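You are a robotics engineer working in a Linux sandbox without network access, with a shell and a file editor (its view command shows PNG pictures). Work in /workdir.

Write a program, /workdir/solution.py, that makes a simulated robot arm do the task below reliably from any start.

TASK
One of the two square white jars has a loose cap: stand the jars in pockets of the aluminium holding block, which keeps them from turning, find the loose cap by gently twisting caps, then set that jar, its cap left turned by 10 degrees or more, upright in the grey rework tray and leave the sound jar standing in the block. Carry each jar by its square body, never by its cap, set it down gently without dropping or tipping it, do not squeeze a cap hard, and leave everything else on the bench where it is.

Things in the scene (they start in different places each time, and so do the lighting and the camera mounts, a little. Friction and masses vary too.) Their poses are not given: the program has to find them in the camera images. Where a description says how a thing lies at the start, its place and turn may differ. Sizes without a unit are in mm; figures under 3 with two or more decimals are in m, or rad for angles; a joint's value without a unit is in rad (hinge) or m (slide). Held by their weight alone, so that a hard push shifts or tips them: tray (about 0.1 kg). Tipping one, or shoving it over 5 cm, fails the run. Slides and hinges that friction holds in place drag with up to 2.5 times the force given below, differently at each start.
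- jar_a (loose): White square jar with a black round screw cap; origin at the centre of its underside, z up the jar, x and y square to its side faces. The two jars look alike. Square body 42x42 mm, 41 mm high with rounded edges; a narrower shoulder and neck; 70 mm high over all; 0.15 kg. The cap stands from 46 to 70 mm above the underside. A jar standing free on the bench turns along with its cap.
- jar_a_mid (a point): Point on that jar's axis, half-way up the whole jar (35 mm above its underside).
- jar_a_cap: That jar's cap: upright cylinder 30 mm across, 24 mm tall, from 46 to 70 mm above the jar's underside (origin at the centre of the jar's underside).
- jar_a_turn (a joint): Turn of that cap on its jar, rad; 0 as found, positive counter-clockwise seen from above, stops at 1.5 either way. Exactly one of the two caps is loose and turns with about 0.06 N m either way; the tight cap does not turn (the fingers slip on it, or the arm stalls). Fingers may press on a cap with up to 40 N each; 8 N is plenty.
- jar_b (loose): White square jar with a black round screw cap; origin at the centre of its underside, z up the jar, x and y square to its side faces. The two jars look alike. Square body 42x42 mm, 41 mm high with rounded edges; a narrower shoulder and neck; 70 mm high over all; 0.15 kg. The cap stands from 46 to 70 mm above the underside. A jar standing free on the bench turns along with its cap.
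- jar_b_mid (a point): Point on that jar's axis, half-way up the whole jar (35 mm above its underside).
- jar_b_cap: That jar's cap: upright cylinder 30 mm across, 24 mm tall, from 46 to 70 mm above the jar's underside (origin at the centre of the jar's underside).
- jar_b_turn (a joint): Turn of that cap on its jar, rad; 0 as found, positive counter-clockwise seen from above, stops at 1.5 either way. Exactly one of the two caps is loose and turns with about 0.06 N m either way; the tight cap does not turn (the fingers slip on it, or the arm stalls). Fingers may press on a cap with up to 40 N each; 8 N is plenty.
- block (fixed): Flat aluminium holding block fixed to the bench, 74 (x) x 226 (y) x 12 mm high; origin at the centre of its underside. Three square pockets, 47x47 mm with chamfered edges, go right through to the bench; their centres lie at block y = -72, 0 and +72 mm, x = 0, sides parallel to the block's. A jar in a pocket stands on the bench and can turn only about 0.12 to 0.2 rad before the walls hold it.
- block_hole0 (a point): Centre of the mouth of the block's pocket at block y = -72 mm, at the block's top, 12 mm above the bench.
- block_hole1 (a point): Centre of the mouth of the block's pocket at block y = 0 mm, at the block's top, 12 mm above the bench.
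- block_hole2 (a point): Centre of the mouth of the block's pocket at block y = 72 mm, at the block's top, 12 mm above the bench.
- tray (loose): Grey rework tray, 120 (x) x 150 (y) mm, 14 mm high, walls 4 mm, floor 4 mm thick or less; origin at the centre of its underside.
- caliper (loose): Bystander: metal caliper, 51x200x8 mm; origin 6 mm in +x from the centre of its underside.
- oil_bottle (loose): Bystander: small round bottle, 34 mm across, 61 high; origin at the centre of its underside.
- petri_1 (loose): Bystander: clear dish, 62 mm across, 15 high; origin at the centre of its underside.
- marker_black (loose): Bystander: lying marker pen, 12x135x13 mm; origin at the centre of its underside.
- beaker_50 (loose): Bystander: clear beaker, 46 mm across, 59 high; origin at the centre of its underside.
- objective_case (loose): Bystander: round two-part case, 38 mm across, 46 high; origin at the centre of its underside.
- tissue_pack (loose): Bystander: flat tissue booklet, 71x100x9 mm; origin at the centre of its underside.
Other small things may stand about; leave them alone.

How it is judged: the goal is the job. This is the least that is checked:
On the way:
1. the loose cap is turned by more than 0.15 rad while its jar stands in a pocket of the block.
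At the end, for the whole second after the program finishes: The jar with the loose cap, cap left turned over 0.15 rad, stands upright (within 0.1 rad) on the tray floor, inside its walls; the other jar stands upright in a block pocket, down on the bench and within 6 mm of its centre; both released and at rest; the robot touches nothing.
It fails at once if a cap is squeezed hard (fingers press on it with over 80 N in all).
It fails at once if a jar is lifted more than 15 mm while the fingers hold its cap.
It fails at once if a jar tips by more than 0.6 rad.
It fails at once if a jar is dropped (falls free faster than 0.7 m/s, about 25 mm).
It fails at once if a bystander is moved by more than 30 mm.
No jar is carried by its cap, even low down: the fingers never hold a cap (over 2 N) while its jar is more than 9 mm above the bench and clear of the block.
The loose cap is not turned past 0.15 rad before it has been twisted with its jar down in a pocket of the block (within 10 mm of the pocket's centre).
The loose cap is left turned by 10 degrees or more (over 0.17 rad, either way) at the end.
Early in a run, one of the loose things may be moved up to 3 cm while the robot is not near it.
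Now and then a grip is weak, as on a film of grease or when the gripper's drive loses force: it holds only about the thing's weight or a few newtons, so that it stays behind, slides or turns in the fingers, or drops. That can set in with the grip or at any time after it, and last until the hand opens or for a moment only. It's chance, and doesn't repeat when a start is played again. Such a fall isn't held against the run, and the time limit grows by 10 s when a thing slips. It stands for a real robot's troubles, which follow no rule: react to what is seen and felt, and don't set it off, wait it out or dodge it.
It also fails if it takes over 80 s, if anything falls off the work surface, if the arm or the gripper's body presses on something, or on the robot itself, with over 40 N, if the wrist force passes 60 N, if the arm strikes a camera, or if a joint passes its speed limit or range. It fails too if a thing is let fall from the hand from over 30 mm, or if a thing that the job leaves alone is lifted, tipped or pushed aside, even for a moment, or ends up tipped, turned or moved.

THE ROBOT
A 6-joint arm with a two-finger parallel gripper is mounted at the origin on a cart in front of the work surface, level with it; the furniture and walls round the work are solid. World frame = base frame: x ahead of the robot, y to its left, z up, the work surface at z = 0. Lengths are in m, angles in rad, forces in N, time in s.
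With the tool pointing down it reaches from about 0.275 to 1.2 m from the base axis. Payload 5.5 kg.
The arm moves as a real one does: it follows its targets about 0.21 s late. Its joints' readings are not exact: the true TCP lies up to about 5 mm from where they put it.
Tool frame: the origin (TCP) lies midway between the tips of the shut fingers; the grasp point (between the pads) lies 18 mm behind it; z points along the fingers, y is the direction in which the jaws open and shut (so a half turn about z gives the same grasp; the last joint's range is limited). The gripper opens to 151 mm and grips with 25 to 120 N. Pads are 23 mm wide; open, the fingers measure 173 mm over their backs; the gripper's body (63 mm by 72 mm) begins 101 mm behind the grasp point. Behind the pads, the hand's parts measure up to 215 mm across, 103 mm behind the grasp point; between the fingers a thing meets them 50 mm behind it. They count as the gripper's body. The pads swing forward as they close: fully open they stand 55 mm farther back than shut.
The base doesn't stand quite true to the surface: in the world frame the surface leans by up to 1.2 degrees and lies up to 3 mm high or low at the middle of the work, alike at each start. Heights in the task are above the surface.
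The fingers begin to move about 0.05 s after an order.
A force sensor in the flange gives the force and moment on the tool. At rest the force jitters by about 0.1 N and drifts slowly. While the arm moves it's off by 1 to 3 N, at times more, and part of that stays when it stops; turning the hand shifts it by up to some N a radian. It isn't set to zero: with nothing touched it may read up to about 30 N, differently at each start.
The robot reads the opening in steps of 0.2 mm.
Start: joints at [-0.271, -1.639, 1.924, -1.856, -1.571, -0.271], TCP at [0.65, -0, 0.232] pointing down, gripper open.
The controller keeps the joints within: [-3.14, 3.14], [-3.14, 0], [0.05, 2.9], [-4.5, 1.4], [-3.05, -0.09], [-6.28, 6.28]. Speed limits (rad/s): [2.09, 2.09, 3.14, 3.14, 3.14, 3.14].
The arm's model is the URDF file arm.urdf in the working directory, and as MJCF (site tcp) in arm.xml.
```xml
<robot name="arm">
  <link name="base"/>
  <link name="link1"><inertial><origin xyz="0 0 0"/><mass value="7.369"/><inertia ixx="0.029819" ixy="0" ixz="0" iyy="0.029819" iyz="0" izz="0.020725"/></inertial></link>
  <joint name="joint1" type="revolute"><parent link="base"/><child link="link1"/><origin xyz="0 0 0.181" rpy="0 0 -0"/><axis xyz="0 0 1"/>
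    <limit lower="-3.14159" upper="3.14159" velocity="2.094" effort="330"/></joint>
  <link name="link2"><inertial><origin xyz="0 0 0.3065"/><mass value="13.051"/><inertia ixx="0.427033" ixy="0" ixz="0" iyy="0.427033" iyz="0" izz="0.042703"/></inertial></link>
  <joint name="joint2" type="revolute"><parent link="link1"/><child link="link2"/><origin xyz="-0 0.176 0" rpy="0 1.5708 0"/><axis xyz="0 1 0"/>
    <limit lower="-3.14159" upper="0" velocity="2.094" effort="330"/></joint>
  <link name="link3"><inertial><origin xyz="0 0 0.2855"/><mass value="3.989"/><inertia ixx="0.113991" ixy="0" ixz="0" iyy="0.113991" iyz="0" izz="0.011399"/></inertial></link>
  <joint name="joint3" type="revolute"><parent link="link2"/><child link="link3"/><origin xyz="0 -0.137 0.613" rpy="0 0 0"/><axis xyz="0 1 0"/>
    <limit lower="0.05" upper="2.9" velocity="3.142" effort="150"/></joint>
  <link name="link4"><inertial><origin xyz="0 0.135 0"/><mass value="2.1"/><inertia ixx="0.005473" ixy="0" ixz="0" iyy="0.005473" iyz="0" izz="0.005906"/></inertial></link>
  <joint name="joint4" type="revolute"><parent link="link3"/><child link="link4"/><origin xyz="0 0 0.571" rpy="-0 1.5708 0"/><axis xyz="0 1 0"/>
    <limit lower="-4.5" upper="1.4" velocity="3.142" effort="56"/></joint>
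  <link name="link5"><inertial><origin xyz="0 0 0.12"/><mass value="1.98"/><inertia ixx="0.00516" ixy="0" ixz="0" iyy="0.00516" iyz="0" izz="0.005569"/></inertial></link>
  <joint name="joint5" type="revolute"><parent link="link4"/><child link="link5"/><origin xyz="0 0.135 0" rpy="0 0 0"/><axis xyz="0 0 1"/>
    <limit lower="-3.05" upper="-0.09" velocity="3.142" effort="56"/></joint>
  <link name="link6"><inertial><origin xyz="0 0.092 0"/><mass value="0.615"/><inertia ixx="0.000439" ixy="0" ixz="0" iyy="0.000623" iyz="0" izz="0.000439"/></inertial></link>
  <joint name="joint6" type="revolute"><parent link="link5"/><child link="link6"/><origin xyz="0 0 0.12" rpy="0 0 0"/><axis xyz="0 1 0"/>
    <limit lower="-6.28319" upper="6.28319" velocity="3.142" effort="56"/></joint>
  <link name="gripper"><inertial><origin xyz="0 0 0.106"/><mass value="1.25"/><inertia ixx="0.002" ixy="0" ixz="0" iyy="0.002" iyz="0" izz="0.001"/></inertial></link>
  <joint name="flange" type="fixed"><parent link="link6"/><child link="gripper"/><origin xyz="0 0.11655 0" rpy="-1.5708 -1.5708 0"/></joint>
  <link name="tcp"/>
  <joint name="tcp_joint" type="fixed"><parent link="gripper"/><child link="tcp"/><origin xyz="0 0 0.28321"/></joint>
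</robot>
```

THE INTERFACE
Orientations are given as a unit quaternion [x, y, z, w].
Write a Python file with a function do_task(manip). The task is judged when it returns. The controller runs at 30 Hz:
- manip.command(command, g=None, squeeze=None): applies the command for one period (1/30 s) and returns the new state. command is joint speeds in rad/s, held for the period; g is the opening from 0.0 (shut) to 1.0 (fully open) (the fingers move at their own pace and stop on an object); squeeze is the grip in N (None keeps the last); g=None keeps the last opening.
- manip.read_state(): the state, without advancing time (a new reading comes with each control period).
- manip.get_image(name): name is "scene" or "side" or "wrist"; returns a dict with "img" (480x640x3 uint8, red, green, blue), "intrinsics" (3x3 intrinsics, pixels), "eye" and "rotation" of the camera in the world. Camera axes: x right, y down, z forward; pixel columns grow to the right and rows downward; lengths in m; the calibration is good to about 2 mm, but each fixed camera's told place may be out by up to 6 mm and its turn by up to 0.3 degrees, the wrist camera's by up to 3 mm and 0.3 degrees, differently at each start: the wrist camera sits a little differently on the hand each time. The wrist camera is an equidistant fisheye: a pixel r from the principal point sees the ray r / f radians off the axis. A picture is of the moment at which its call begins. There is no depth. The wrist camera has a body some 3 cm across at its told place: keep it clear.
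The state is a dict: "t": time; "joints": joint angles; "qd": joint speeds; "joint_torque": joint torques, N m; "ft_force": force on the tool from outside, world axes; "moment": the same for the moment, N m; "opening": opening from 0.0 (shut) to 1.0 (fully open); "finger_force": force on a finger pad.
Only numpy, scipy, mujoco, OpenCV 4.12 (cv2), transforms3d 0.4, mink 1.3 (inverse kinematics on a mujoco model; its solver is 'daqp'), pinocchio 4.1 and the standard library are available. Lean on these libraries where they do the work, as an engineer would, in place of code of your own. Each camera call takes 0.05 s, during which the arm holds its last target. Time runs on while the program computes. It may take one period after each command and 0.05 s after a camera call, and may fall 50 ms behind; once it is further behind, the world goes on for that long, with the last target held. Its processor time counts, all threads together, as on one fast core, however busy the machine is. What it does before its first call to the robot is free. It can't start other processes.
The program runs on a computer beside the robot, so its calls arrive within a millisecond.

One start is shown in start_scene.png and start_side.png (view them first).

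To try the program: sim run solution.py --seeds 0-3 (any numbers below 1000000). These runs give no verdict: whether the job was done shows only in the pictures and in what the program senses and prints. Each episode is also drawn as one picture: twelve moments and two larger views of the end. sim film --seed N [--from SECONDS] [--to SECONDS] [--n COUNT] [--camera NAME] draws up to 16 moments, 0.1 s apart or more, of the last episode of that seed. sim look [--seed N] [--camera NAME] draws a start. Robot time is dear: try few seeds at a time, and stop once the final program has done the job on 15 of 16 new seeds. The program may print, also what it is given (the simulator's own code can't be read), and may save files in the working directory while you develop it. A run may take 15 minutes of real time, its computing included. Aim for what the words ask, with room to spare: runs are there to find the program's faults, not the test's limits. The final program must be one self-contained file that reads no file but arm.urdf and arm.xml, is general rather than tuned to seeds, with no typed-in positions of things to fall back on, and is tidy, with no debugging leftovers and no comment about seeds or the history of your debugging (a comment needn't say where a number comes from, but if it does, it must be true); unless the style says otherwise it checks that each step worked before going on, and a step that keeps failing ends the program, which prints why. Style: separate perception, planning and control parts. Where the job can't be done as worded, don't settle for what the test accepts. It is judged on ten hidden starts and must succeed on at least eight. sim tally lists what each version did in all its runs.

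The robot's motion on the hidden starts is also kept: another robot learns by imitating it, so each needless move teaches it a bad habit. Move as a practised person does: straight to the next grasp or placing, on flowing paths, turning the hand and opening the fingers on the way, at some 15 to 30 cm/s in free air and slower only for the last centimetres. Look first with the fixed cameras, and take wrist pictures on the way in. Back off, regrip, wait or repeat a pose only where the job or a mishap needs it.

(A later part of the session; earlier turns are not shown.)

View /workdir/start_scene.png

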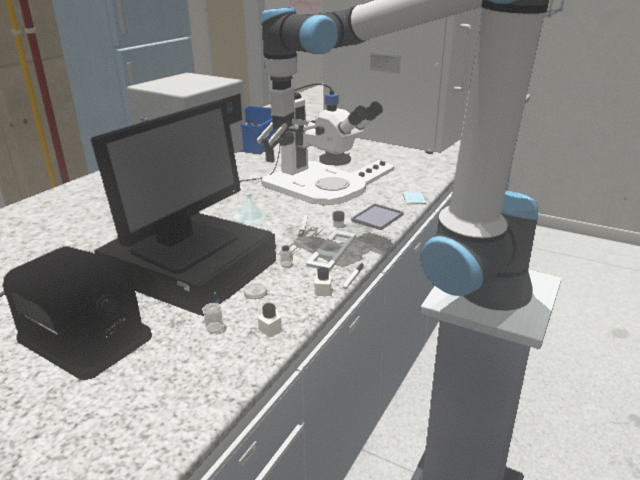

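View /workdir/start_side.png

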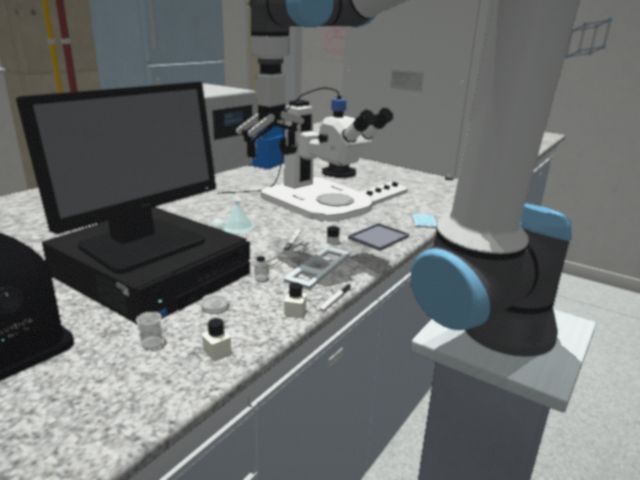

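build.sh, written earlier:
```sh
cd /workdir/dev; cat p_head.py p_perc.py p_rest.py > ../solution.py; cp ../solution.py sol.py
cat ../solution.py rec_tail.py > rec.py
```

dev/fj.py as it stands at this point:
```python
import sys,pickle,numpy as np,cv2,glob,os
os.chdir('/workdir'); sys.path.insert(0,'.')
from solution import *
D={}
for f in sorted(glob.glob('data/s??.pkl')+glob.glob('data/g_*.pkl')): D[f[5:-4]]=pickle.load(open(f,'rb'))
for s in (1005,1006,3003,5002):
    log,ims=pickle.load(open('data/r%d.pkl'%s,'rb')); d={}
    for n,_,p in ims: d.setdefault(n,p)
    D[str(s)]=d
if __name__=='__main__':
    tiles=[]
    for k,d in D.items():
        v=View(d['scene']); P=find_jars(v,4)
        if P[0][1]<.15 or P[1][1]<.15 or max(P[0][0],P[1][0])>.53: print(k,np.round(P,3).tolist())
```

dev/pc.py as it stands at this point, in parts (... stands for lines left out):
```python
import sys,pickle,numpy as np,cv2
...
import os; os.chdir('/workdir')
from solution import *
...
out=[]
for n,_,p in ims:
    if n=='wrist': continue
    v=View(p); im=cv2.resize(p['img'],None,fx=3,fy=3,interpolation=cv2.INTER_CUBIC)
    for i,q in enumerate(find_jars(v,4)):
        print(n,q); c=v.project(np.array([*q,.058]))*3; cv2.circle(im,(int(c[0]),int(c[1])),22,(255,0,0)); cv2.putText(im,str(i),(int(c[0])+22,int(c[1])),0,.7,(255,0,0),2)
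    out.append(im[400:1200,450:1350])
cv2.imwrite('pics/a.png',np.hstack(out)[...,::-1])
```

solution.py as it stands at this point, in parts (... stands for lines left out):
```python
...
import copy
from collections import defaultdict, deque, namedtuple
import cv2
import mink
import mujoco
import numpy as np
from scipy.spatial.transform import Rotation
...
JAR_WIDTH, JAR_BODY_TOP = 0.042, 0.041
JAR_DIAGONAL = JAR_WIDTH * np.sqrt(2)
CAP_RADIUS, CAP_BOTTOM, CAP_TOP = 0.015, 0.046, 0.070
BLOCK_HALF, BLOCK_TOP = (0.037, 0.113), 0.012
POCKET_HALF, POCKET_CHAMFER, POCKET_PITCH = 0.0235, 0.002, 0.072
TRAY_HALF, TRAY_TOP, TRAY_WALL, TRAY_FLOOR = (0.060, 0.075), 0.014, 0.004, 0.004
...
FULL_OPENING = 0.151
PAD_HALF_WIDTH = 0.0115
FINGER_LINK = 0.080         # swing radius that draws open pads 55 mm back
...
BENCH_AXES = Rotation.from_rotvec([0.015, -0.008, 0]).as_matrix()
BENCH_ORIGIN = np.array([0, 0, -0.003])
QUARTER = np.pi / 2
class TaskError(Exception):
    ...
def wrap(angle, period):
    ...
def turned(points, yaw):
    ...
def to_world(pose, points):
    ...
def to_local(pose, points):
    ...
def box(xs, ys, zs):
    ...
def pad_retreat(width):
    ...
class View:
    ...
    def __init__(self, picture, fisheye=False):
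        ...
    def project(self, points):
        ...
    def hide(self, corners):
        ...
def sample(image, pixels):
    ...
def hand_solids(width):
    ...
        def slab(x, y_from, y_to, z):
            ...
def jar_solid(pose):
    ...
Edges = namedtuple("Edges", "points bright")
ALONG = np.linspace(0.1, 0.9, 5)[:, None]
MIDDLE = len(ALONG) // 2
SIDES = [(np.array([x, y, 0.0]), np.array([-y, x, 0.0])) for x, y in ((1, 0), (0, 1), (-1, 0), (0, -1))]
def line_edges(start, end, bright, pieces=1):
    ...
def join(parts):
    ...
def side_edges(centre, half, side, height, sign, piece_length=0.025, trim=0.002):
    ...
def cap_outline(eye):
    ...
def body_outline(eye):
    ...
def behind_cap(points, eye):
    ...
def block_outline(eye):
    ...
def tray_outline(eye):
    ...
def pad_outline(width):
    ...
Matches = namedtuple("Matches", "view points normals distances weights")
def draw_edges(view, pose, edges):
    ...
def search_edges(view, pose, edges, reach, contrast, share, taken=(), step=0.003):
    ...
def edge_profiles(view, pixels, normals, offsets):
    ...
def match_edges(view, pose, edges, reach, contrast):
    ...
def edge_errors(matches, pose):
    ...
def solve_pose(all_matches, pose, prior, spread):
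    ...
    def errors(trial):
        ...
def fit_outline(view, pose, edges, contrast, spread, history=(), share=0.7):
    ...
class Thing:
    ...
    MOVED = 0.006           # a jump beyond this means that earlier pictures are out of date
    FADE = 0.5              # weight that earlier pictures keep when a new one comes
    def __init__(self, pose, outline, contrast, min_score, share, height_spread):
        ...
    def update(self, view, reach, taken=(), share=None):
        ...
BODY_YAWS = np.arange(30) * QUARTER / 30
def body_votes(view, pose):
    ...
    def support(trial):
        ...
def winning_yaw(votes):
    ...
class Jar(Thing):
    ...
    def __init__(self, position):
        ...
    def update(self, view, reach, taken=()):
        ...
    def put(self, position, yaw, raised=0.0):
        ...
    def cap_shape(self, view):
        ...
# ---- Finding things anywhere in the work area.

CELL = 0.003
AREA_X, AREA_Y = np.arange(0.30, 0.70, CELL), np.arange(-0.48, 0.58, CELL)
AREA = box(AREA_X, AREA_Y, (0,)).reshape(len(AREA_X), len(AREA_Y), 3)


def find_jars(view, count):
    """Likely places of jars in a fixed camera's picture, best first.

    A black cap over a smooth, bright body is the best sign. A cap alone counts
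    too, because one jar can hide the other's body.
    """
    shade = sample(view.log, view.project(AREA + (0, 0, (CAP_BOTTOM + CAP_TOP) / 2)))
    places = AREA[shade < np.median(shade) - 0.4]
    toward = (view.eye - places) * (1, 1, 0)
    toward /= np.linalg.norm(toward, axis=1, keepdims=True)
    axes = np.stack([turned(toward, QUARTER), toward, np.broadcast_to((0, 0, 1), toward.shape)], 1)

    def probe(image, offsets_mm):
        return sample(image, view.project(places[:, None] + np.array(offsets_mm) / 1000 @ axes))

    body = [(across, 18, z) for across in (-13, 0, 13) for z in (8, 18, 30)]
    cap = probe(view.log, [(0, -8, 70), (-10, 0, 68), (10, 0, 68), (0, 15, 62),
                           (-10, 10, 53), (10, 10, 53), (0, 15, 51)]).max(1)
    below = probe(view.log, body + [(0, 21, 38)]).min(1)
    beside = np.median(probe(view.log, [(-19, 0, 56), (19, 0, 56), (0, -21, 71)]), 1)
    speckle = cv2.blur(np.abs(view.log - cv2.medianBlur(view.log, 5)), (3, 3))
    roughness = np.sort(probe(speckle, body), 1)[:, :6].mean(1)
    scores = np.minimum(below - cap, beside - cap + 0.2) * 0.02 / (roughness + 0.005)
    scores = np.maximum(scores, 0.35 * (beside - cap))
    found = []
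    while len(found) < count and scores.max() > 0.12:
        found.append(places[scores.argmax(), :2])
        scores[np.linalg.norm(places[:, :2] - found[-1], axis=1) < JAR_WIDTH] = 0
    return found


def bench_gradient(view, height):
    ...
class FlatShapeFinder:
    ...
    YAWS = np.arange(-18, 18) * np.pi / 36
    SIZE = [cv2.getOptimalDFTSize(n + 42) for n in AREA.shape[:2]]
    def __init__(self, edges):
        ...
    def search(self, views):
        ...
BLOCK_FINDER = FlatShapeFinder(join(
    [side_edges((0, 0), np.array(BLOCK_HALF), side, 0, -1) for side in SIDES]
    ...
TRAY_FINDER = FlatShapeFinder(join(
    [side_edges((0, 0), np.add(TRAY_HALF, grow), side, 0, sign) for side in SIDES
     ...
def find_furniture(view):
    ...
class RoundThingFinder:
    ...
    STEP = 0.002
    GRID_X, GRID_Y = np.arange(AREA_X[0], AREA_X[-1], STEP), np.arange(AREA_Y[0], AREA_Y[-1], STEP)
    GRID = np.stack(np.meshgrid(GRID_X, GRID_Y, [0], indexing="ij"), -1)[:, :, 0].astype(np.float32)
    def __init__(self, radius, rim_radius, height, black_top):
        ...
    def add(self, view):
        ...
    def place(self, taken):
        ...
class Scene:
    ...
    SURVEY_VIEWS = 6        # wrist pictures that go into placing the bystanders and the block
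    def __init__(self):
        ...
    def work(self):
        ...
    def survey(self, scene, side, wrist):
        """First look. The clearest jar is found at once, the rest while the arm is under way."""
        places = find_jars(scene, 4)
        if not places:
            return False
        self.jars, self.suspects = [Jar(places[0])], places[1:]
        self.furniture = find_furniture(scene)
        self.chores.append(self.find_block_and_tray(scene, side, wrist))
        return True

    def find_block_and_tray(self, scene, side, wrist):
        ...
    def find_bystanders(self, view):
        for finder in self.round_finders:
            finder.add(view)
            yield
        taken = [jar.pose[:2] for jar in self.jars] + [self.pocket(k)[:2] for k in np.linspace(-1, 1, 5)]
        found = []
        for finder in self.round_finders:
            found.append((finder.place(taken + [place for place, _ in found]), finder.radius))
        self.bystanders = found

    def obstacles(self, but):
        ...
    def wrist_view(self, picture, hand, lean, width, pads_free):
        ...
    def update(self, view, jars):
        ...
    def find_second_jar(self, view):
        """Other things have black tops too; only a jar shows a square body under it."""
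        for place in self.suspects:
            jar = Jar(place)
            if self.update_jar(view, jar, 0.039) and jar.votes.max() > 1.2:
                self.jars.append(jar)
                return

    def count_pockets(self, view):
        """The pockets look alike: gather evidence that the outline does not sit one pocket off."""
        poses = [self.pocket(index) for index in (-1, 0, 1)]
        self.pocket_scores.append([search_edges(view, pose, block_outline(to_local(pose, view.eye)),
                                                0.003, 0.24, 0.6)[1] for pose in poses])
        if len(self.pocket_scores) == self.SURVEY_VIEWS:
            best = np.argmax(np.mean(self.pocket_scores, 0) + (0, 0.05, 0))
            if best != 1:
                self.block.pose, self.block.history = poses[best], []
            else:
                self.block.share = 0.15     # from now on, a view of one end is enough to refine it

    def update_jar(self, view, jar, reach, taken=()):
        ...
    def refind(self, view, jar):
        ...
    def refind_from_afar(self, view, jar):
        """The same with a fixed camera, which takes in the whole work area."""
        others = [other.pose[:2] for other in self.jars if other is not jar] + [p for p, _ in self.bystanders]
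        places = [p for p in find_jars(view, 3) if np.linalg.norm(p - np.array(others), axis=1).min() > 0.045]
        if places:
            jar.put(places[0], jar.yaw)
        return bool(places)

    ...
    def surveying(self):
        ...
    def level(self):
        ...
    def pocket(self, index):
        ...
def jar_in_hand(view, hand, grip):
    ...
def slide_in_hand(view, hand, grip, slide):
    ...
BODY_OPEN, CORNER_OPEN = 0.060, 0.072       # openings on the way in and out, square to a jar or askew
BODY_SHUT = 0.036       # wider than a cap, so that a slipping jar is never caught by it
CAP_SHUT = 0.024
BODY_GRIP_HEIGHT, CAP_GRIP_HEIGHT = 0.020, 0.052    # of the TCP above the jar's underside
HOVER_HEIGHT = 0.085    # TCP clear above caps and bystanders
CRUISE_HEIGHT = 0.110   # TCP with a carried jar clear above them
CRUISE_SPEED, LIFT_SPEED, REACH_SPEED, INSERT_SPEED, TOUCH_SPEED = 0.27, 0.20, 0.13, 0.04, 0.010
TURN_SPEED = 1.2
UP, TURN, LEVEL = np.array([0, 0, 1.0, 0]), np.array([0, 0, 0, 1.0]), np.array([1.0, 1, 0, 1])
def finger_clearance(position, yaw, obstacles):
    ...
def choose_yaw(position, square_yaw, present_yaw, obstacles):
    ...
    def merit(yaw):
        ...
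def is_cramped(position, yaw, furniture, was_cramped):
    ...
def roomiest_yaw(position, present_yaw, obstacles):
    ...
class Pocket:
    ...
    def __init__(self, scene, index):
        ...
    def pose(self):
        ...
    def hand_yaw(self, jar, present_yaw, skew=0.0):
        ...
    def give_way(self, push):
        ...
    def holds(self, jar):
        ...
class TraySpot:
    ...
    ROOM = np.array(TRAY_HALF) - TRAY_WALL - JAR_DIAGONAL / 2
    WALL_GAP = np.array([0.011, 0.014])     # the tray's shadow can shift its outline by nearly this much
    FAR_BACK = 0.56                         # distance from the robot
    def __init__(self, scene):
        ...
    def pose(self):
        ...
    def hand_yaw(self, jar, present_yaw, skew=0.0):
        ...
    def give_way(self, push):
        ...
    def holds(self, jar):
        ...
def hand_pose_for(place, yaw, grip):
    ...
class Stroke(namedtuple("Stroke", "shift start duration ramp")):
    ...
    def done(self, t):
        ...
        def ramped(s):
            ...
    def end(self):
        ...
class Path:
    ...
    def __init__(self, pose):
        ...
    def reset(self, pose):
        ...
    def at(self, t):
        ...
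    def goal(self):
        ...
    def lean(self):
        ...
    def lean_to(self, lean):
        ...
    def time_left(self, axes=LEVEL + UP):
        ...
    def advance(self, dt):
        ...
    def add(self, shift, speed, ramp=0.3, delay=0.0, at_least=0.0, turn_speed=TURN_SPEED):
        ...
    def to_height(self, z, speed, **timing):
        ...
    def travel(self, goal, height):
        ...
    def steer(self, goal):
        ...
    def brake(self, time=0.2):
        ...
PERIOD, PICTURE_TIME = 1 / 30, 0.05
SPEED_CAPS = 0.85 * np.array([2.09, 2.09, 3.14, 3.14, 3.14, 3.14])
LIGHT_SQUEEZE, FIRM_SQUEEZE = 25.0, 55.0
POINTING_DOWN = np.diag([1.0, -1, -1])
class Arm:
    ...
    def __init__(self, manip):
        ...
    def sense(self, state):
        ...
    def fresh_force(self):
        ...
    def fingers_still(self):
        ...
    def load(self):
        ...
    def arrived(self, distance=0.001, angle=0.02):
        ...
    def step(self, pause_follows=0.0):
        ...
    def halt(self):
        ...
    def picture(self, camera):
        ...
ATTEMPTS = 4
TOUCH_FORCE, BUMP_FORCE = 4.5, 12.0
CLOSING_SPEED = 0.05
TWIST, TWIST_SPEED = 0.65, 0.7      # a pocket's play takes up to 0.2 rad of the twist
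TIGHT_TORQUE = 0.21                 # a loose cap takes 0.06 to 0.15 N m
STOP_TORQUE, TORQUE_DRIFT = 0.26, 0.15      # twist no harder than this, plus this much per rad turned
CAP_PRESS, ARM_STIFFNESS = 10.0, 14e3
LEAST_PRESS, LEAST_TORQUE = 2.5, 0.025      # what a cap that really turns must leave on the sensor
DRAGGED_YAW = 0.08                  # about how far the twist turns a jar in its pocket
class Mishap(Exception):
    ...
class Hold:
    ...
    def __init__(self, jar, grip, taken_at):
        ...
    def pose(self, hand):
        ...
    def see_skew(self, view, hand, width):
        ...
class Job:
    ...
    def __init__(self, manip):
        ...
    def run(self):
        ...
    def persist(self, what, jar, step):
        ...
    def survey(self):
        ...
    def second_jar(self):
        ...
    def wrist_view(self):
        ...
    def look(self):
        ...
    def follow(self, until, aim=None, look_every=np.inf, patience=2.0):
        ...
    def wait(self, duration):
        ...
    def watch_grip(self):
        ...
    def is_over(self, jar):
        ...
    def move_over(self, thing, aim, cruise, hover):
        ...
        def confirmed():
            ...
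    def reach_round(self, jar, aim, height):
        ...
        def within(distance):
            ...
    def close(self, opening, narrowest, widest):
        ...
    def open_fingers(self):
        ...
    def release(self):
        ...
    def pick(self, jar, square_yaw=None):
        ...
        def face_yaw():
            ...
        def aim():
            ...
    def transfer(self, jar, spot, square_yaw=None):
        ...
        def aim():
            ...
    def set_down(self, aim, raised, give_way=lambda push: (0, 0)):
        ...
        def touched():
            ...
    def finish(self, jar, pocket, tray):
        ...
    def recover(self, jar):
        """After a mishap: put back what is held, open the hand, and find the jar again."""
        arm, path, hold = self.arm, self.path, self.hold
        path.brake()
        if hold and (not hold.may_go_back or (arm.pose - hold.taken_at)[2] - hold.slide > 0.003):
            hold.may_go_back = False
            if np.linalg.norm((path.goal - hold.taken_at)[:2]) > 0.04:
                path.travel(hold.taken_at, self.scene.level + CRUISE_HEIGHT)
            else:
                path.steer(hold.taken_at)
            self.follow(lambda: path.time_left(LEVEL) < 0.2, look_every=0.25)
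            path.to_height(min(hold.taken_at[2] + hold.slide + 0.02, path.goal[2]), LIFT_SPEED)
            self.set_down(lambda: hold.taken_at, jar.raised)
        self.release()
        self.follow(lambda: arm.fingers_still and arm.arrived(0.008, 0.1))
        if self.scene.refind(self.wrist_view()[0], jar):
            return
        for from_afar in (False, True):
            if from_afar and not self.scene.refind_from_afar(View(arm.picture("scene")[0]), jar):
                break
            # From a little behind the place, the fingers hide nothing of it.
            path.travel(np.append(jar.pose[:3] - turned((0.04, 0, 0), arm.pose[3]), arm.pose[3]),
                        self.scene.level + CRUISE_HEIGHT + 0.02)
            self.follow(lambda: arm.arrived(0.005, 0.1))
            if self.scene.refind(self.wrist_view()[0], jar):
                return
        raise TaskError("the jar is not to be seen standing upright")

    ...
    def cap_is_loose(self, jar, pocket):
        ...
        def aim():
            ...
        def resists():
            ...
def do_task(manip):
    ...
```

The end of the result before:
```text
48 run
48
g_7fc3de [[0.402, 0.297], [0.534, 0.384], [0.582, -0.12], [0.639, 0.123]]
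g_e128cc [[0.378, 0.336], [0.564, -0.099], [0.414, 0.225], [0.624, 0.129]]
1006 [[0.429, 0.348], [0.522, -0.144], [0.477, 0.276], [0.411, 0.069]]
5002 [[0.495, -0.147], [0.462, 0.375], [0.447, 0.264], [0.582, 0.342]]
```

```bash
cd /workdir; cat > dev/fj2.py <<'E'
from fj import *
np.set_printoptions(precision=2,suppress=True,linewidth=200)
def feats(view):
    shade = sample(view.log, view.project(AREA + (0, 0, (CAP_BOTTOM + CAP_TOP) / 2)))
    places = AREA[shade < np.median(shade) - 0.4]
    toward = (view.eye - places) * (1, 1, 0)
    toward /= np.linalg.norm(toward, axis=1, keepdims=True)
    axes = np.stack([turned(toward, QUARTER), toward, np.broadcast_to((0, 0, 1), toward.shape)], 1)
    def probe(image, o): return sample(image, view.project(places[:, None] + np.array(o) / 1000 @ axes))
    body = [(across, 18, z) for across in (-13, 0, 13) for z in (8, 18, 30)]
    C = probe(view.log, [(0, -8, 70), (-10, 0, 68), (10, 0, 68), (0, 15, 62),(-10, 10, 53), (10, 10, 53), (0, 15, 51)])
    B = probe(view.log, body + [(0, 21, 38)])
    beside = np.median(probe(view.log, [(-19, 0, 56), (19, 0, 56), (0, -21, 71)]), 1)
    speckle = cv2.blur(np.abs(view.log - cv2.medianBlur(view.log, 5)), (3, 3))
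    rough = np.sort(probe(speckle, body), 1)[:, :6].mean(1)
    vert=np.median(np.ptp(B[:,:9].reshape(-1,3,3),axis=2),1)
    sh=probe(view.log,[(-16,10,41),(16,10,41),(0,18,41)]).mean(1)
    return dict(P=places[:,:2],cap=C.max(1),cmin=C.min(1),below=B.min(1),beside=beside,rough=rough,vert=vert,sh=sh,med=np.median(shade))
F={k:feats(View(d['scene'])) for k,d in D.items()}
T={k:np.array([p for p in find_jars(View(d['scene']),4) if p[1]>.15 and p[0]<.56][:2]) for k,d in D.items()}
def ev(name,fn):
    R=[]
    for k,f in F.items():
        s=fn(f); dist=np.linalg.norm(f['P'][:,None]-T[k],axis=2)
        t=sorted([s[dist[:,i]<.012].max() for i in range(2)]); o=dist.min(1)>.042
        R.append((t[1],t[0],s[o].max()))
    R=np.array(R); print(name,'\n first/false',np.sort(R[:,0]/R[:,2])[:6],'second/false',np.sort(R[:,1]/R[:,2])[:8],'min true',R[:,1].min().round(2),'false pct',np.percentile(R[:,2],[50,90,100]))
base=lambda f:np.minimum(f['below']-f['cap'],f['beside']-f['cap']+.2)
alone=lambda f:.35*(f['beside']-f['cap'])
ev('now',lambda f:np.maximum(base(f)*.02/(f['rough']+.005),alone(f)))
for a in (0,.5,1):
  for b in (0,.05,.1):
    ev('capspread %s vert %s'%(a,b),lambda f:np.maximum((base(f)-a*np.maximum(f['cap']-f['cmin']-.15,0))*.02/(f['rough']+.005+b*f['vert']),alone(f)))
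ev('sum',lambda f:np.maximum((f['beside']-f['cap'])*np.clip((f['below']-f['cap'])/.5,0,1)*.02/(f['rough']+.005+.05*f['vert']),alone(f)))
ev('sh',lambda f:np.maximum(np.minimum(f['beside']+.2,f['sh'])-f['cap'],0)*np.clip((f['below']-f['cap'])/.4,0,1)*.02/(f['rough']+.005+.05*f['vert']))
ev('sh+alone',lambda f:np.maximum(np.maximum(np.minimum(f['beside']+.2,f['sh'])-f['cap'],0)*np.clip((f['below']-f['cap'])/.4,0,1)*.02/(f['rough']+.005+.05*f['vert']),alone(f)))
E
cd dev; python fj2.py
```

```text
now 
 first/false [0.99 1.04 1.23 1.59 1.66 1.82] second/false [0.62 0.8  0.89 1.01 1.01 1.11 1.17 1.24] min true 0.35 false pct [0.42 0.63 0.87]
capspread 0 vert 0 
 first/false [0.99 1.04 1.23 1.59 1.66 1.82] second/false [0.62 0.8  0.89 1.01 1.01 1.11 1.17 1.24] min true 0.35 false pct [0.42 0.63 0.87]
capspread 0 vert 0.05 
 first/false [1.08 1.52 1.55 1.82 1.95 2.04] second/false [0.94 0.97 1.   1.11 1.3  1.43 1.46 1.46] min true 0.34 false pct [0.36 0.45 0.62]
capspread 0 vert 0.1 
 first/false [1.15 1.58 1.81 1.86 1.95 1.99] second/false [0.98 1.03 1.1  1.11 1.18 1.46 1.52 1.64] min true 0.31 false pct [0.34 0.4  0.49]
capspread 0.5 vert 0 
 first/false [1.07 1.13 1.42 1.57 1.58 1.7 ] second/false [0.77 0.93 0.99 1.01 1.02 1.03 1.11 1.28] min true 0.35 false pct [0.39 0.52 0.71]
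capspread 0.5 vert 0.05 
 first/false [1.25 1.47 1.47 1.53 1.56 1.63] second/false [0.93 1.01 1.03 1.1  1.11 1.21 1.33 1.37] min true 0.34 false pct [0.34 0.4  0.51]
capspread 0.5 vert 0.1 
 first/false [1.28 1.31 1.37 1.53 1.59 1.62] second/false [0.93 1.03 1.06 1.1  1.11 1.11 1.31 1.31] min true 0.31 false pct [0.33 0.38 0.42]
capspread 1 vert 0 
 first/false [0.98 1.09 1.09 1.16 1.2  1.23] second/false [0.87 0.93 0.96 0.99 1.   1.01 1.03 1.11] min true 0.35 false pct [0.36 0.47 0.6 ]
capspread 1 vert 0.05 
 first/false [1.01 1.03 1.14 1.16 1.2  1.23] second/false [0.93 0.98 0.99 1.03 1.1  1.11 1.14 1.16] min true 0.34 false pct [0.34 0.38 0.45]
capspread 1 vert 0.1 
 first/false [1.01 1.03 1.1  1.16 1.18 1.2 ] second/false [0.93 0.97 0.99 1.07 1.08 1.1  1.11 1.14] min true 0.31 false pct [0.32 0.37 0.42]
sum 
 first/false [2.13 2.26 2.3  2.34 2.65 2.66] second/false [0.75 0.76 0.97 1.41 1.53 1.69 1.96 2.1 ] min true 0.34 false pct [0.39 0.51 0.65]
sh 
 first/false [2.48 2.65 2.71 3.01 3.03 3.04] second/false [0.   0.   0.31 1.1  2.25 2.34 2.61 2.63] min true 0.0 false pct [0.39 0.5  0.64]
sh+alone 
 first/false [2.48 2.65 2.71 3.01 3.03 3.04] second/false [0.89 0.98 1.1  1.35 2.25 2.34 2.61 2.63] min true 0.35 false pct [0.4  0.5  0.64]
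```

```bash
cd /workdir; python - <<'E'
def sub(s,a,b):
    assert s.count(a)==1,(s.count(a),a); return s.replace(a,b)
p=open('dev/p_perc.py').read()
p=sub(p,"def find_jars(view, count):","def find_jars(view, count, least_score):")
p=sub(p,'''    A black cap over a smooth, bright body is the best sign. A cap alone counts
    too, because one jar can hide the other's body.''','''    A black cap on a bright shoulder over a smooth, even body is the best sign.
    A cap alone counts a little, because one jar can hide the other's body.''')
a=p.index("    below = probe(view.log, body"); b=p.index("    found = []\n    while")
p=p[:a]+'''    below = probe(view.log, body + [(0, 21, 38)])
    beside = np.median(probe(view.log, [(-19, 0, 56), (19, 0, 56), (0, -21, 71)]), 1)
    shoulder = probe(view.log, [(-16, 10, 41), (16, 10, 41), (0, 18, 41)]).mean(1)
    speckle = cv2.blur(np.abs(view.log - cv2.medianBlur(view.log, 5)), (3, 3))
    roughness = np.sort(probe(speckle, body), 1)[:, :6].mean(1)
    unevenness = np.median(np.ptp(below[:, :9].reshape(-1, 3, 3), axis=2), 1)
    contrast = (np.minimum(beside + 0.2, shoulder) - cap) * np.clip((below.min(1) - cap) / 0.4, 0, 1)
    scores = np.maximum(0.02 * contrast / (roughness + 0.05 * unevenness + 0.005), 0.35 * (beside - cap))
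'''+p[b:]
p=sub(p,"scores.max() > 0.12","scores.max() > least_score")
p=sub(p,"find_jars(scene, 4)","find_jars(scene, 4, 0.12)")
p=sub(p,"places = [p for p in find_jars(view, 3) if np.linalg.norm(p - np.array(others), axis=1).min() > 0.045]",
"places = [p for p in find_jars(view, 3, 0.7) if np.linalg.norm(p - np.array(others), axis=1).min() > 0.045]")
p=sub(p,'''    def count_pockets(self''','''    def take_next_suspect(self, jar):
        """What was taken for this jar is something else; True if there is another place to try."""
        taken = np.array([other.pose[:2] for other in self.jars] + list(self.furniture[:, :2]))
        self.suspects = [place for place in self.suspects if np.linalg.norm(taken - place, axis=1).min() > 0.03]
        if not self.suspects:
            return False
        jar.put(self.suspects.pop(0), 0.0)
        return True

    def count_pockets(self''')
open('dev/p_perc.py','w').write(p)
r=open('dev/p_rest.py').read()
r=sub(r,'''        path.brake()
        if hold and''','''        path.brake()
        if not jar.votes.any():     # never seen from close by
            if not self.scene.take_next_suspect(jar):
                raise TaskError("a jar is not to be seen")
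            return
        if hold and''')
open('dev/p_rest.py','w').write(r)
E
sh dev/build.sh; awk 'length>120' solution.py; cd dev; sed -i 's/find_jars(v,4)/find_jars(v,4,.12)/' fj.py; python fj.py; cat > fj3.py <<'E'
from fj import *
print([(k,len(find_jars(View(d['scene']),4,.7))) for k,d in D.items() if len(find_jars(View(d['scene']),4,.7))!=2])
E
python fj3.py; cd ..
(cat solution.py; cat <<'E'
_fj=find_jars
def find_jars(v,c,l): return [np.array([.495,-.147])]+_fj(v,c,l)[:3]
Job.cap_is_loose=lambda *a: (_ for _ in ()).throw(TaskError('test end'))
E
) > dev/dbg.py; sim run dev/dbg.py --seeds 5002
```

```text
g_7fc3de [[0.402, 0.297], [0.534, 0.384], [0.573, -0.123], [0.639, 0.123]]
g_efa062 [[0.384, 0.381], [0.561, -0.099], [0.45, 0.321], [0.642, 0.123]]
1006 [[0.429, 0.348], [0.522, -0.144], [0.477, 0.276], [0.63, 0.129]]
[('g_11c991', 1), ('g_e128cc', 1), ('g_efa062', 1), ('1005', 1), ('1006', 1)]
seed 5002: ran (18.35 s)
  peaks (forces smoothed over 0.04 s; joint_speed as a share of its limit): {'wrist_N': 18.8, 'joint_speed': 0.31}
  printed:
    3.2 s, picking up the first jar: the hand did not get there, or did not see what it should
    Stopped: test end
seed 5002 drawn, picture: /workdir/pics/film_176_5002.png
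1 run
```

```bash
cd /workdir; md5sum solution.py; sim run solution.py --seeds 6000-6005 | grep -v drawn
```

```text
e1729c2bba42d2b64ee9aa26da2978eb  solution.py
seed 6000: ran (26.1 s)
  peaks (forces smoothed over 0.04 s; joint_speed as a share of its limit): {'wrist_N': 18.01, 'joint_speed': 0.39}
  printed:
    15.1 s, cap twisted by 0.10 rad: 0.337 N m, press 10.1 N
    19.1 s, cap twisted by 0.60 rad: 0.072 N m, press 8.1 N
    Done: the jar with the loose cap stands in the tray.
seed 6001: ran (24.45 s)
  peaks (forces smoothed over 0.04 s; joint_speed as a share of its limit): {'wrist_N': 15.12, 'joint_speed': 0.48}
  printed:
    17.7 s, cap twisted by 0.60 rad: 0.045 N m, press 5.2 N
    Done: the jar with the loose cap stands in the tray.
seed 6002: ran (26.63 s)
  peaks (forces smoothed over 0.04 s; joint_speed as a share of its limit): {'wrist_N': 18.2, 'joint_speed': 0.48}
  printed:
    15.8 s, cap twisted by 0.08 rad: 0.429 N m, press 12.0 N
    19.8 s, cap twisted by 0.60 rad: 0.133 N m, press 10.7 N
    Done: the jar with the loose cap stands in the tray.
seed 6003: ran (27.82 s)
  peaks (forces smoothed over 0.04 s; joint_speed as a share of its limit): {'wrist_N': 16.97, 'joint_speed': 0.55}
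  printed:
    16.0 s, cap twisted by 0.12 rad: 0.341 N m, press 11.9 N
    20.6 s, cap twisted by 0.60 rad: 0.099 N m, press 8.6 N
    Done: the jar with the loose cap stands in the tray.
seed 6004: ran (23.88 s)
  peaks (forces smoothed over 0.04 s; joint_speed as a share of its limit): {'wrist_N': 15.82, 'joint_speed': 0.46}
  printed:
    17.1 s, cap twisted by 0.60 rad: 0.123 N m, press 10.3 N
    Done: the jar with the loose cap stands in the tray.
seed 6005: ran (24.02 s)
  peaks (forces smoothed over 0.04 s; joint_speed as a share of its limit): {'wrist_N': 16.72, 'joint_speed': 0.56}
  printed:
    17.4 s, cap twisted by 0.60 rad: 0.098 N m, press 7.7 N
    Done: the jar with the loose cap stands in the tray.
6 run
```

```bash
cd /workdir; sim run solution.py --seeds 6006-6010 | grep -v drawn
```

```text
seed 6006: ran (26.87 s)
  peaks (forces smoothed over 0.04 s; joint_speed as a share of its limit): {'wrist_N': 18.86, 'joint_speed': 0.42}
  printed:
    16.0 s, cap twisted by 0.10 rad: 0.447 N m, press 14.3 N
    20.0 s, cap twisted by 0.60 rad: 0.150 N m, press 9.7 N
    Done: the jar with the loose cap stands in the tray.
seed 6007: ran (24.08 s)
  peaks (forces smoothed over 0.04 s; joint_speed as a share of its limit): {'wrist_N': 13.98, 'joint_speed': 0.51}
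  printed:
    17.3 s, cap twisted by 0.60 rad: 0.135 N m, press 11.9 N
    Done: the jar with the loose cap stands in the tray.
seed 6008: ran (29.48 s)
  peaks (forces smoothed over 0.04 s; joint_speed as a share of its limit): {'wrist_N': 15.31, 'joint_speed': 0.42}
  printed:
    10.8 s, standing the second jar in the block: the grip is too weak
    18.3 s, cap twisted by 0.17 rad: 0.694 N m, press 8.1 N
    22.3 s, cap twisted by 0.60 rad: 0.080 N m, press 8.2 N
    Done: the jar with the loose cap stands in the tray.
seed 6009: ran (28.7 s)
  peaks (forces smoothed over 0.04 s; joint_speed as a share of its limit): {'wrist_N': 15.77, 'joint_speed': 0.38}
  printed:
    3.9 s, standing the first jar in the block: the grip is too weak
    18.1 s, cap twisted by 0.08 rad: 0.310 N m, press 9.9 N
    22.1 s, cap twisted by 0.60 rad: 0.141 N m, press 10.2 N
    Done: the jar with the loose cap stands in the tray.
seed 6010: ran (23.52 s)
  peaks (forces smoothed over 0.04 s; joint_speed as a share of its limit): {'wrist_N': 19.22, 'joint_speed': 0.53}
  printed:
    17.0 s, cap twisted by 0.60 rad: 0.070 N m, press 3.7 N
    Done: the jar with the loose cap stands in the tray.
5 run
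```

```bash
cd /workdir; sim run solution.py --seeds 6011-6015 | grep -v drawn
python - <<'E'
import cv2,glob,numpy as np,os
T=[]
for s in range(6000,6016):
    f=max(glob.glob('pics/film_*_%d.png'%s),key=os.path.getmtime); im=cv2.imread(f)
    t=im[675:1025,0:480].copy(); cv2.putText(t,str(s),(5,340),0,.7,(0,255,255),2); T.append(t)
cv2.imwrite('pics/a.png',np.vstack([np.hstack(T[i:i+4]) for i in range(0,16,4)]))
T=[]
for s in range(6000,6016):
    f=max(glob.glob('pics/film_*_%d.png'%s),key=os.path.getmtime); im=cv2.imread(f)
    t=cv2.resize(im[820:1060,700:1020],None,fx=1.5,fy=1.5,interpolation=cv2.INTER_CUBIC); cv2.putText(t,str(s),(5,340),0,.7,(0,255,255),2); T.append(t)
cv2.imwrite('pics/b.png',np.vstack([np.hstack(T[i:i+4]) for i in range(0,16,4)]))
E
```

View /workdir/pics/a.png

View /workdir/pics/b.png

```text
seed 6011: ran (23.53 s)
  peaks (forces smoothed over 0.04 s; joint_speed as a share of its limit): {'wrist_N': 18.36, 'joint_speed': 0.55}
  printed:
    16.8 s, cap twisted by 0.60 rad: 0.063 N m, press 7.4 N
    Done: the jar with the loose cap stands in the tray.
seed 6012: ran (27.13 s)
  peaks (forces smoothed over 0.04 s; joint_speed as a share of its limit): {'wrist_N': 17.99, 'joint_speed': 0.46}
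  printed:
    16.3 s, cap twisted by 0.10 rad: 0.284 N m, press 11.0 N
    20.3 s, cap twisted by 0.60 rad: 0.148 N m, press 11.1 N
    Done: the jar with the loose cap stands in the tray.
seed 6013: ran (26.87 s)
  peaks (forces smoothed over 0.04 s; joint_speed as a share of its limit): {'wrist_N': 19.5, 'joint_speed': 0.42}
  printed:
    15.9 s, cap twisted by 0.10 rad: 0.342 N m, press 14.1 N
    19.9 s, cap twisted by 0.60 rad: 0.091 N m, press 8.7 N
    Done: the jar with the loose cap stands in the tray.
seed 6014: ran (23.58 s)
  peaks (forces smoothed over 0.04 s; joint_speed as a share of its limit): {'wrist_N': 15.48, 'joint_speed': 0.54}
  printed:
    16.8 s, cap twisted by 0.60 rad: 0.079 N m, press 9.1 N
    Done: the jar with the loose cap stands in the tray.
seed 6015: ran (24.95 s)
  peaks (forces smoothed over 0.04 s; joint_speed as a share of its limit): {'wrist_N': 16.57, 'joint_speed': 0.49}
  printed:
    10.7 s, standing the second jar in the block: the grip is too weak
    18.1 s, cap twisted by 0.60 rad: 0.098 N m, press 6.2 N
    Done: the jar with the loose cap stands in the tray.
5 run
```

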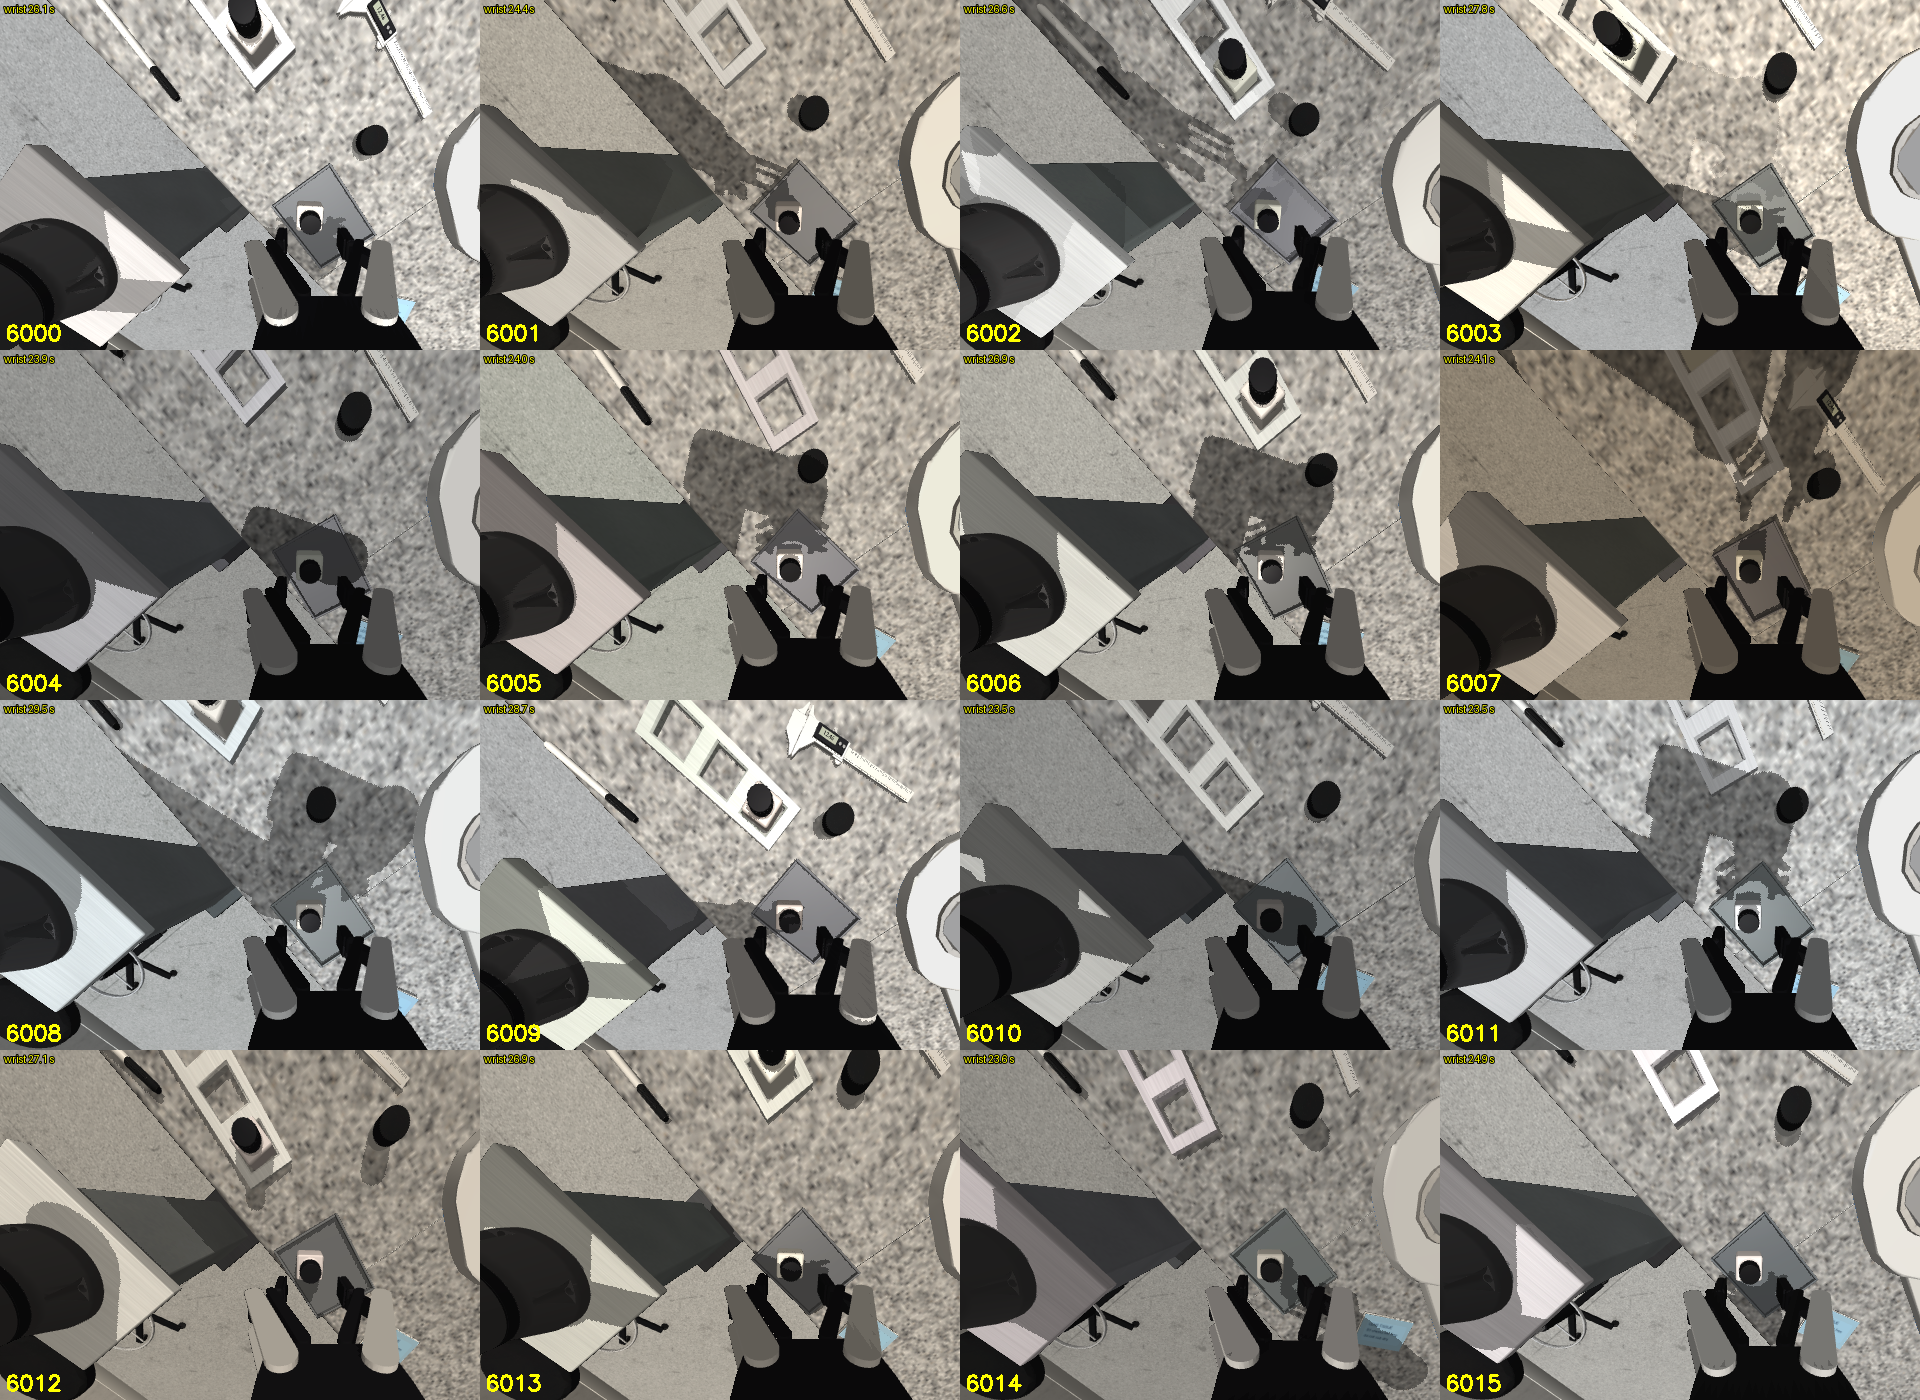

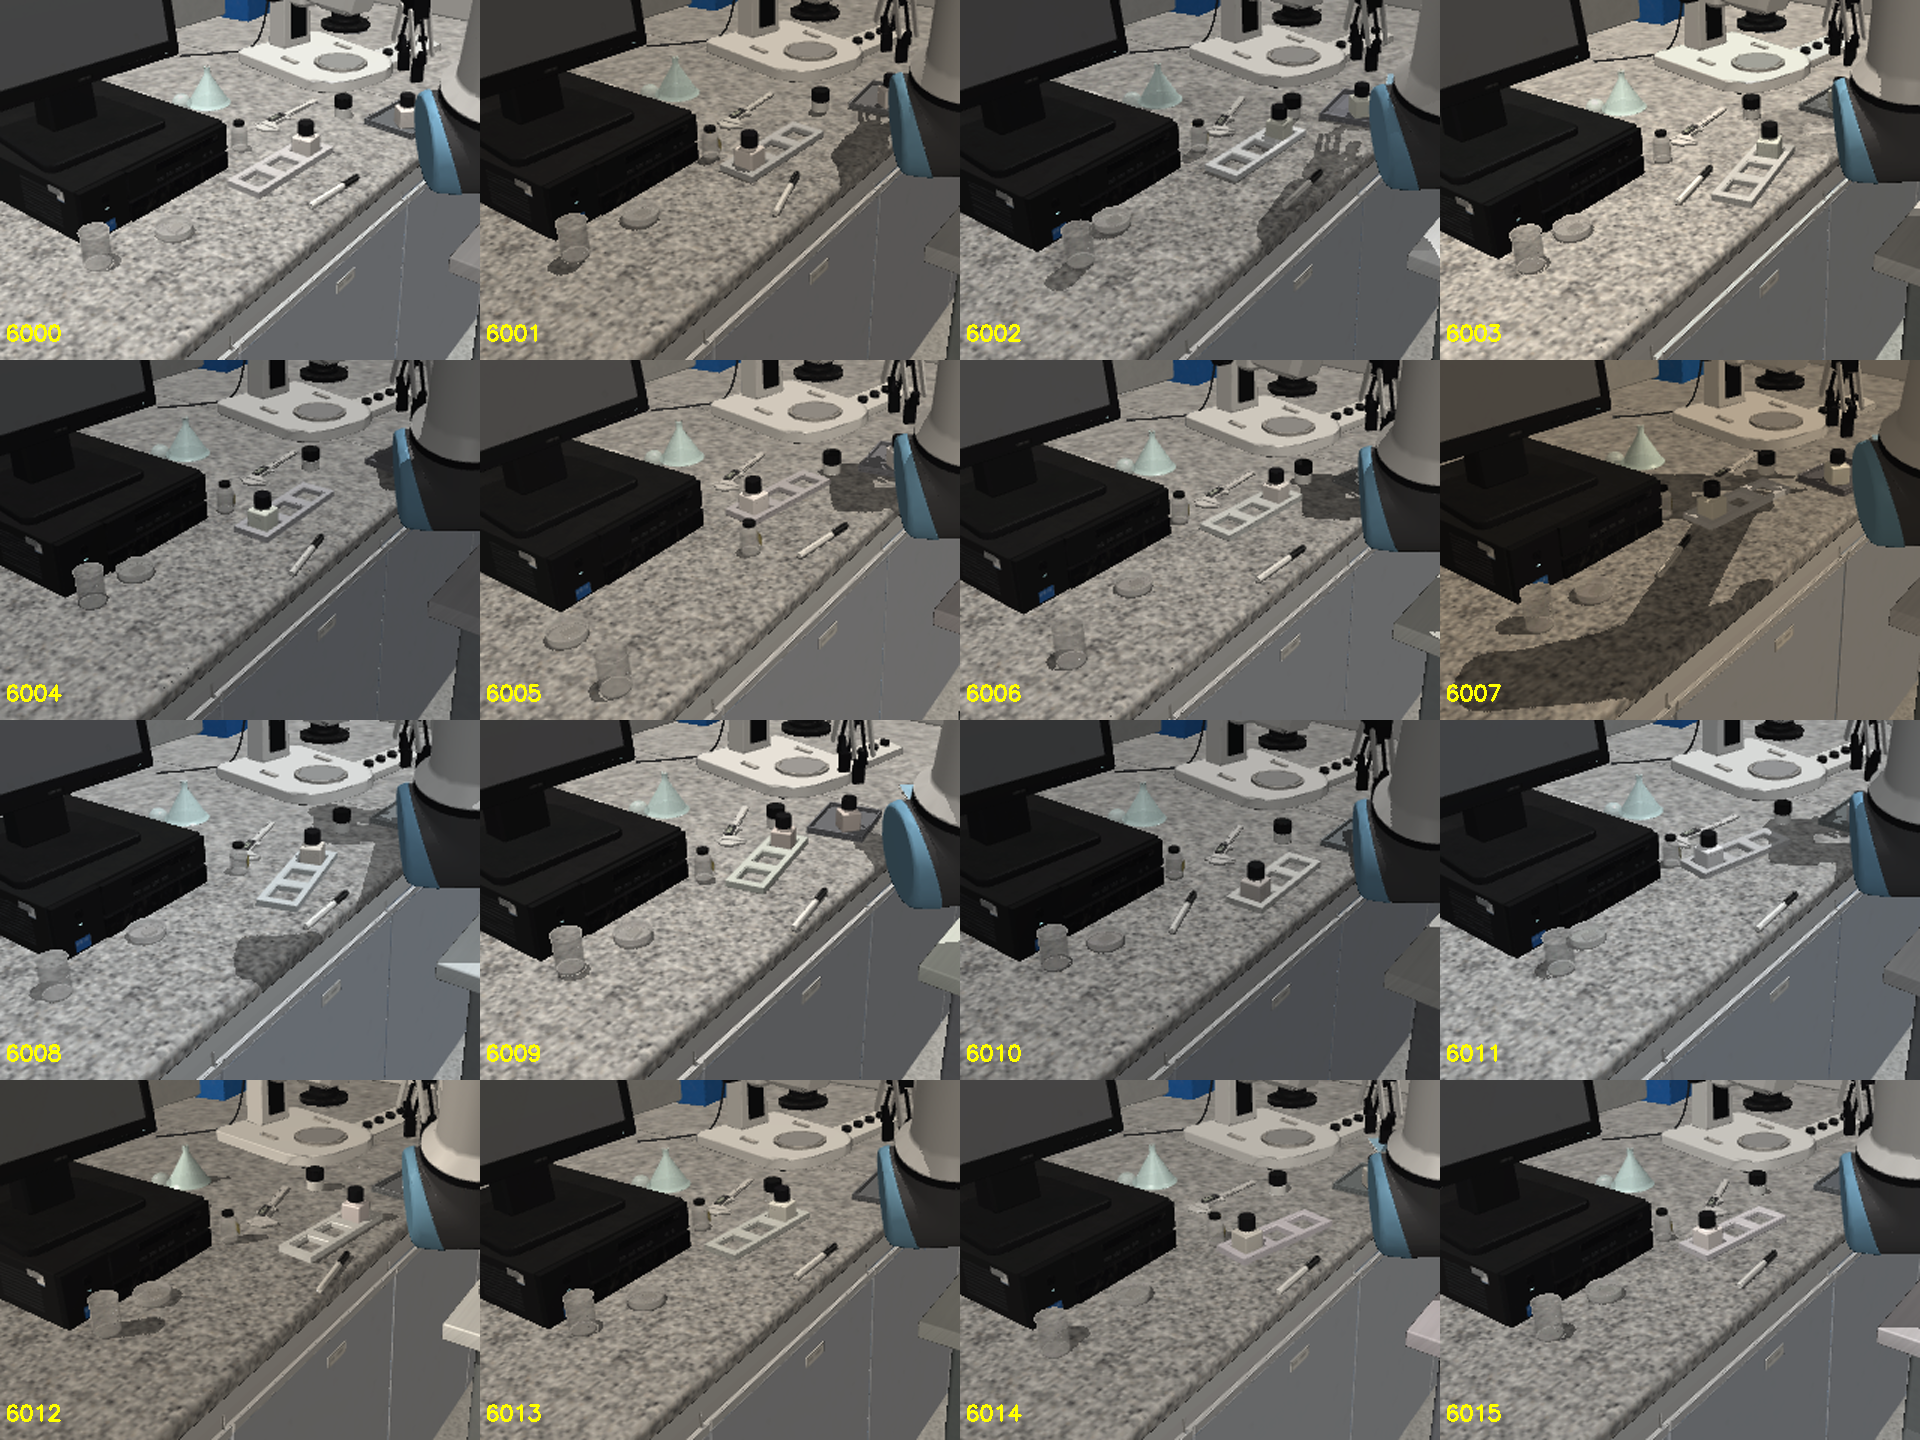

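```bash
cd /workdir; md5sum solution.py; wc -l solution.py; grep -n -i "seed\|debug\|pickle\|open(" solution.py; grep -n "print(" solution.py; python - <<'E'
import ast,re
s=open('solution.py').read(); t=ast.parse(s)
names={n.id for n in ast.walk(t) if isinstance(n,ast.Name) and isinstance(n.ctx,ast.Store)}|{n.name for n in ast.walk(t) if isinstance(n,(ast.FunctionDef,ast.ClassDef))}
print('unused:',[n for n in names if len(re.findall(r'\b%s\b'%n,s))<2])
E
sim tally | tail -40
```

```text
e1729c2bba42d2b64ee9aa26da2978eb  solution.py
1389 solution.py
1077:                print(f"{self.arm.time:.1f} s, {what}: {trouble}")
1376:        print(f"{arm.time:.1f} s, cap twisted by {turn:.2f} rad: {torque:.3f} N m, press {press:.1f} N")
1387:        print("Done: the jar with the loose cap stands in the tray.")
1389:        print("Stopped:", error)
unused: ['do_task']
versions 1-26: 100 runs
version 27, solution.py: 5 runs, on seeds 3003-3007; peak wrist force 47 N, highest fall 0 mm, largest shift of a thing to be left alone 0 mm
version 28, dev/dbg.py: 1 runs, on seeds 3005; peak wrist force 7 N, highest fall 0 mm, largest shift of a thing to be left alone 0 mm
version 29, dev/dbg.py: 1 runs, on seeds 3005; peak wrist force 16 N, highest fall 0 mm, largest shift of a thing to be left alone 0 mm
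version 30, dev/dbg.py: 1 runs, on seeds 3002; peak wrist force 23 N, highest fall 0 mm, largest shift of a thing to be left alone 0 mm
version 31, dev/dbg.py: 2 runs, on seeds 3005,4006; peak wrist force 43 N, highest fall 0 mm, largest shift of a thing to be left alone 0 mm
version 32, solution.py: 10 runs, on seeds 4000-4009; peak wrist force 43 N, highest fall 0 mm, largest shift of a thing to be left alone 0 mm
version 33, dev/dbg.py: 2 runs, on seeds 3005,4006; peak wrist force 19 N, highest fall 0 mm, largest shift of a thing to be left alone 0 mm
version 34, solution.py: 4 runs, on seeds 5000-5003; peak wrist force 64 N, highest fall 0 mm, largest shift of a thing to be left alone 0 mm
version 35, dev/dbg.py: 1 runs, on seeds 5002; peak wrist force 2 N, highest fall 0 mm, largest shift of a thing to be left alone 0 mm
version 36, dev/grab.py: 48 runs, on seeds 100-147; peak wrist force 0 N, highest fall 0 mm, largest shift of a thing to be left alone 0 mm
version 37, dev/dbg.py: 1 runs, on seeds 5002; peak wrist force 19 N, highest fall 0 mm, largest shift of a thing to be left alone 0 mm
version 38, solution.py as it stands: 16 runs, on seeds 6000-6015; peak wrist force 20 N, highest fall 0 mm, largest shift of a thing to be left alone 0 mm
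```

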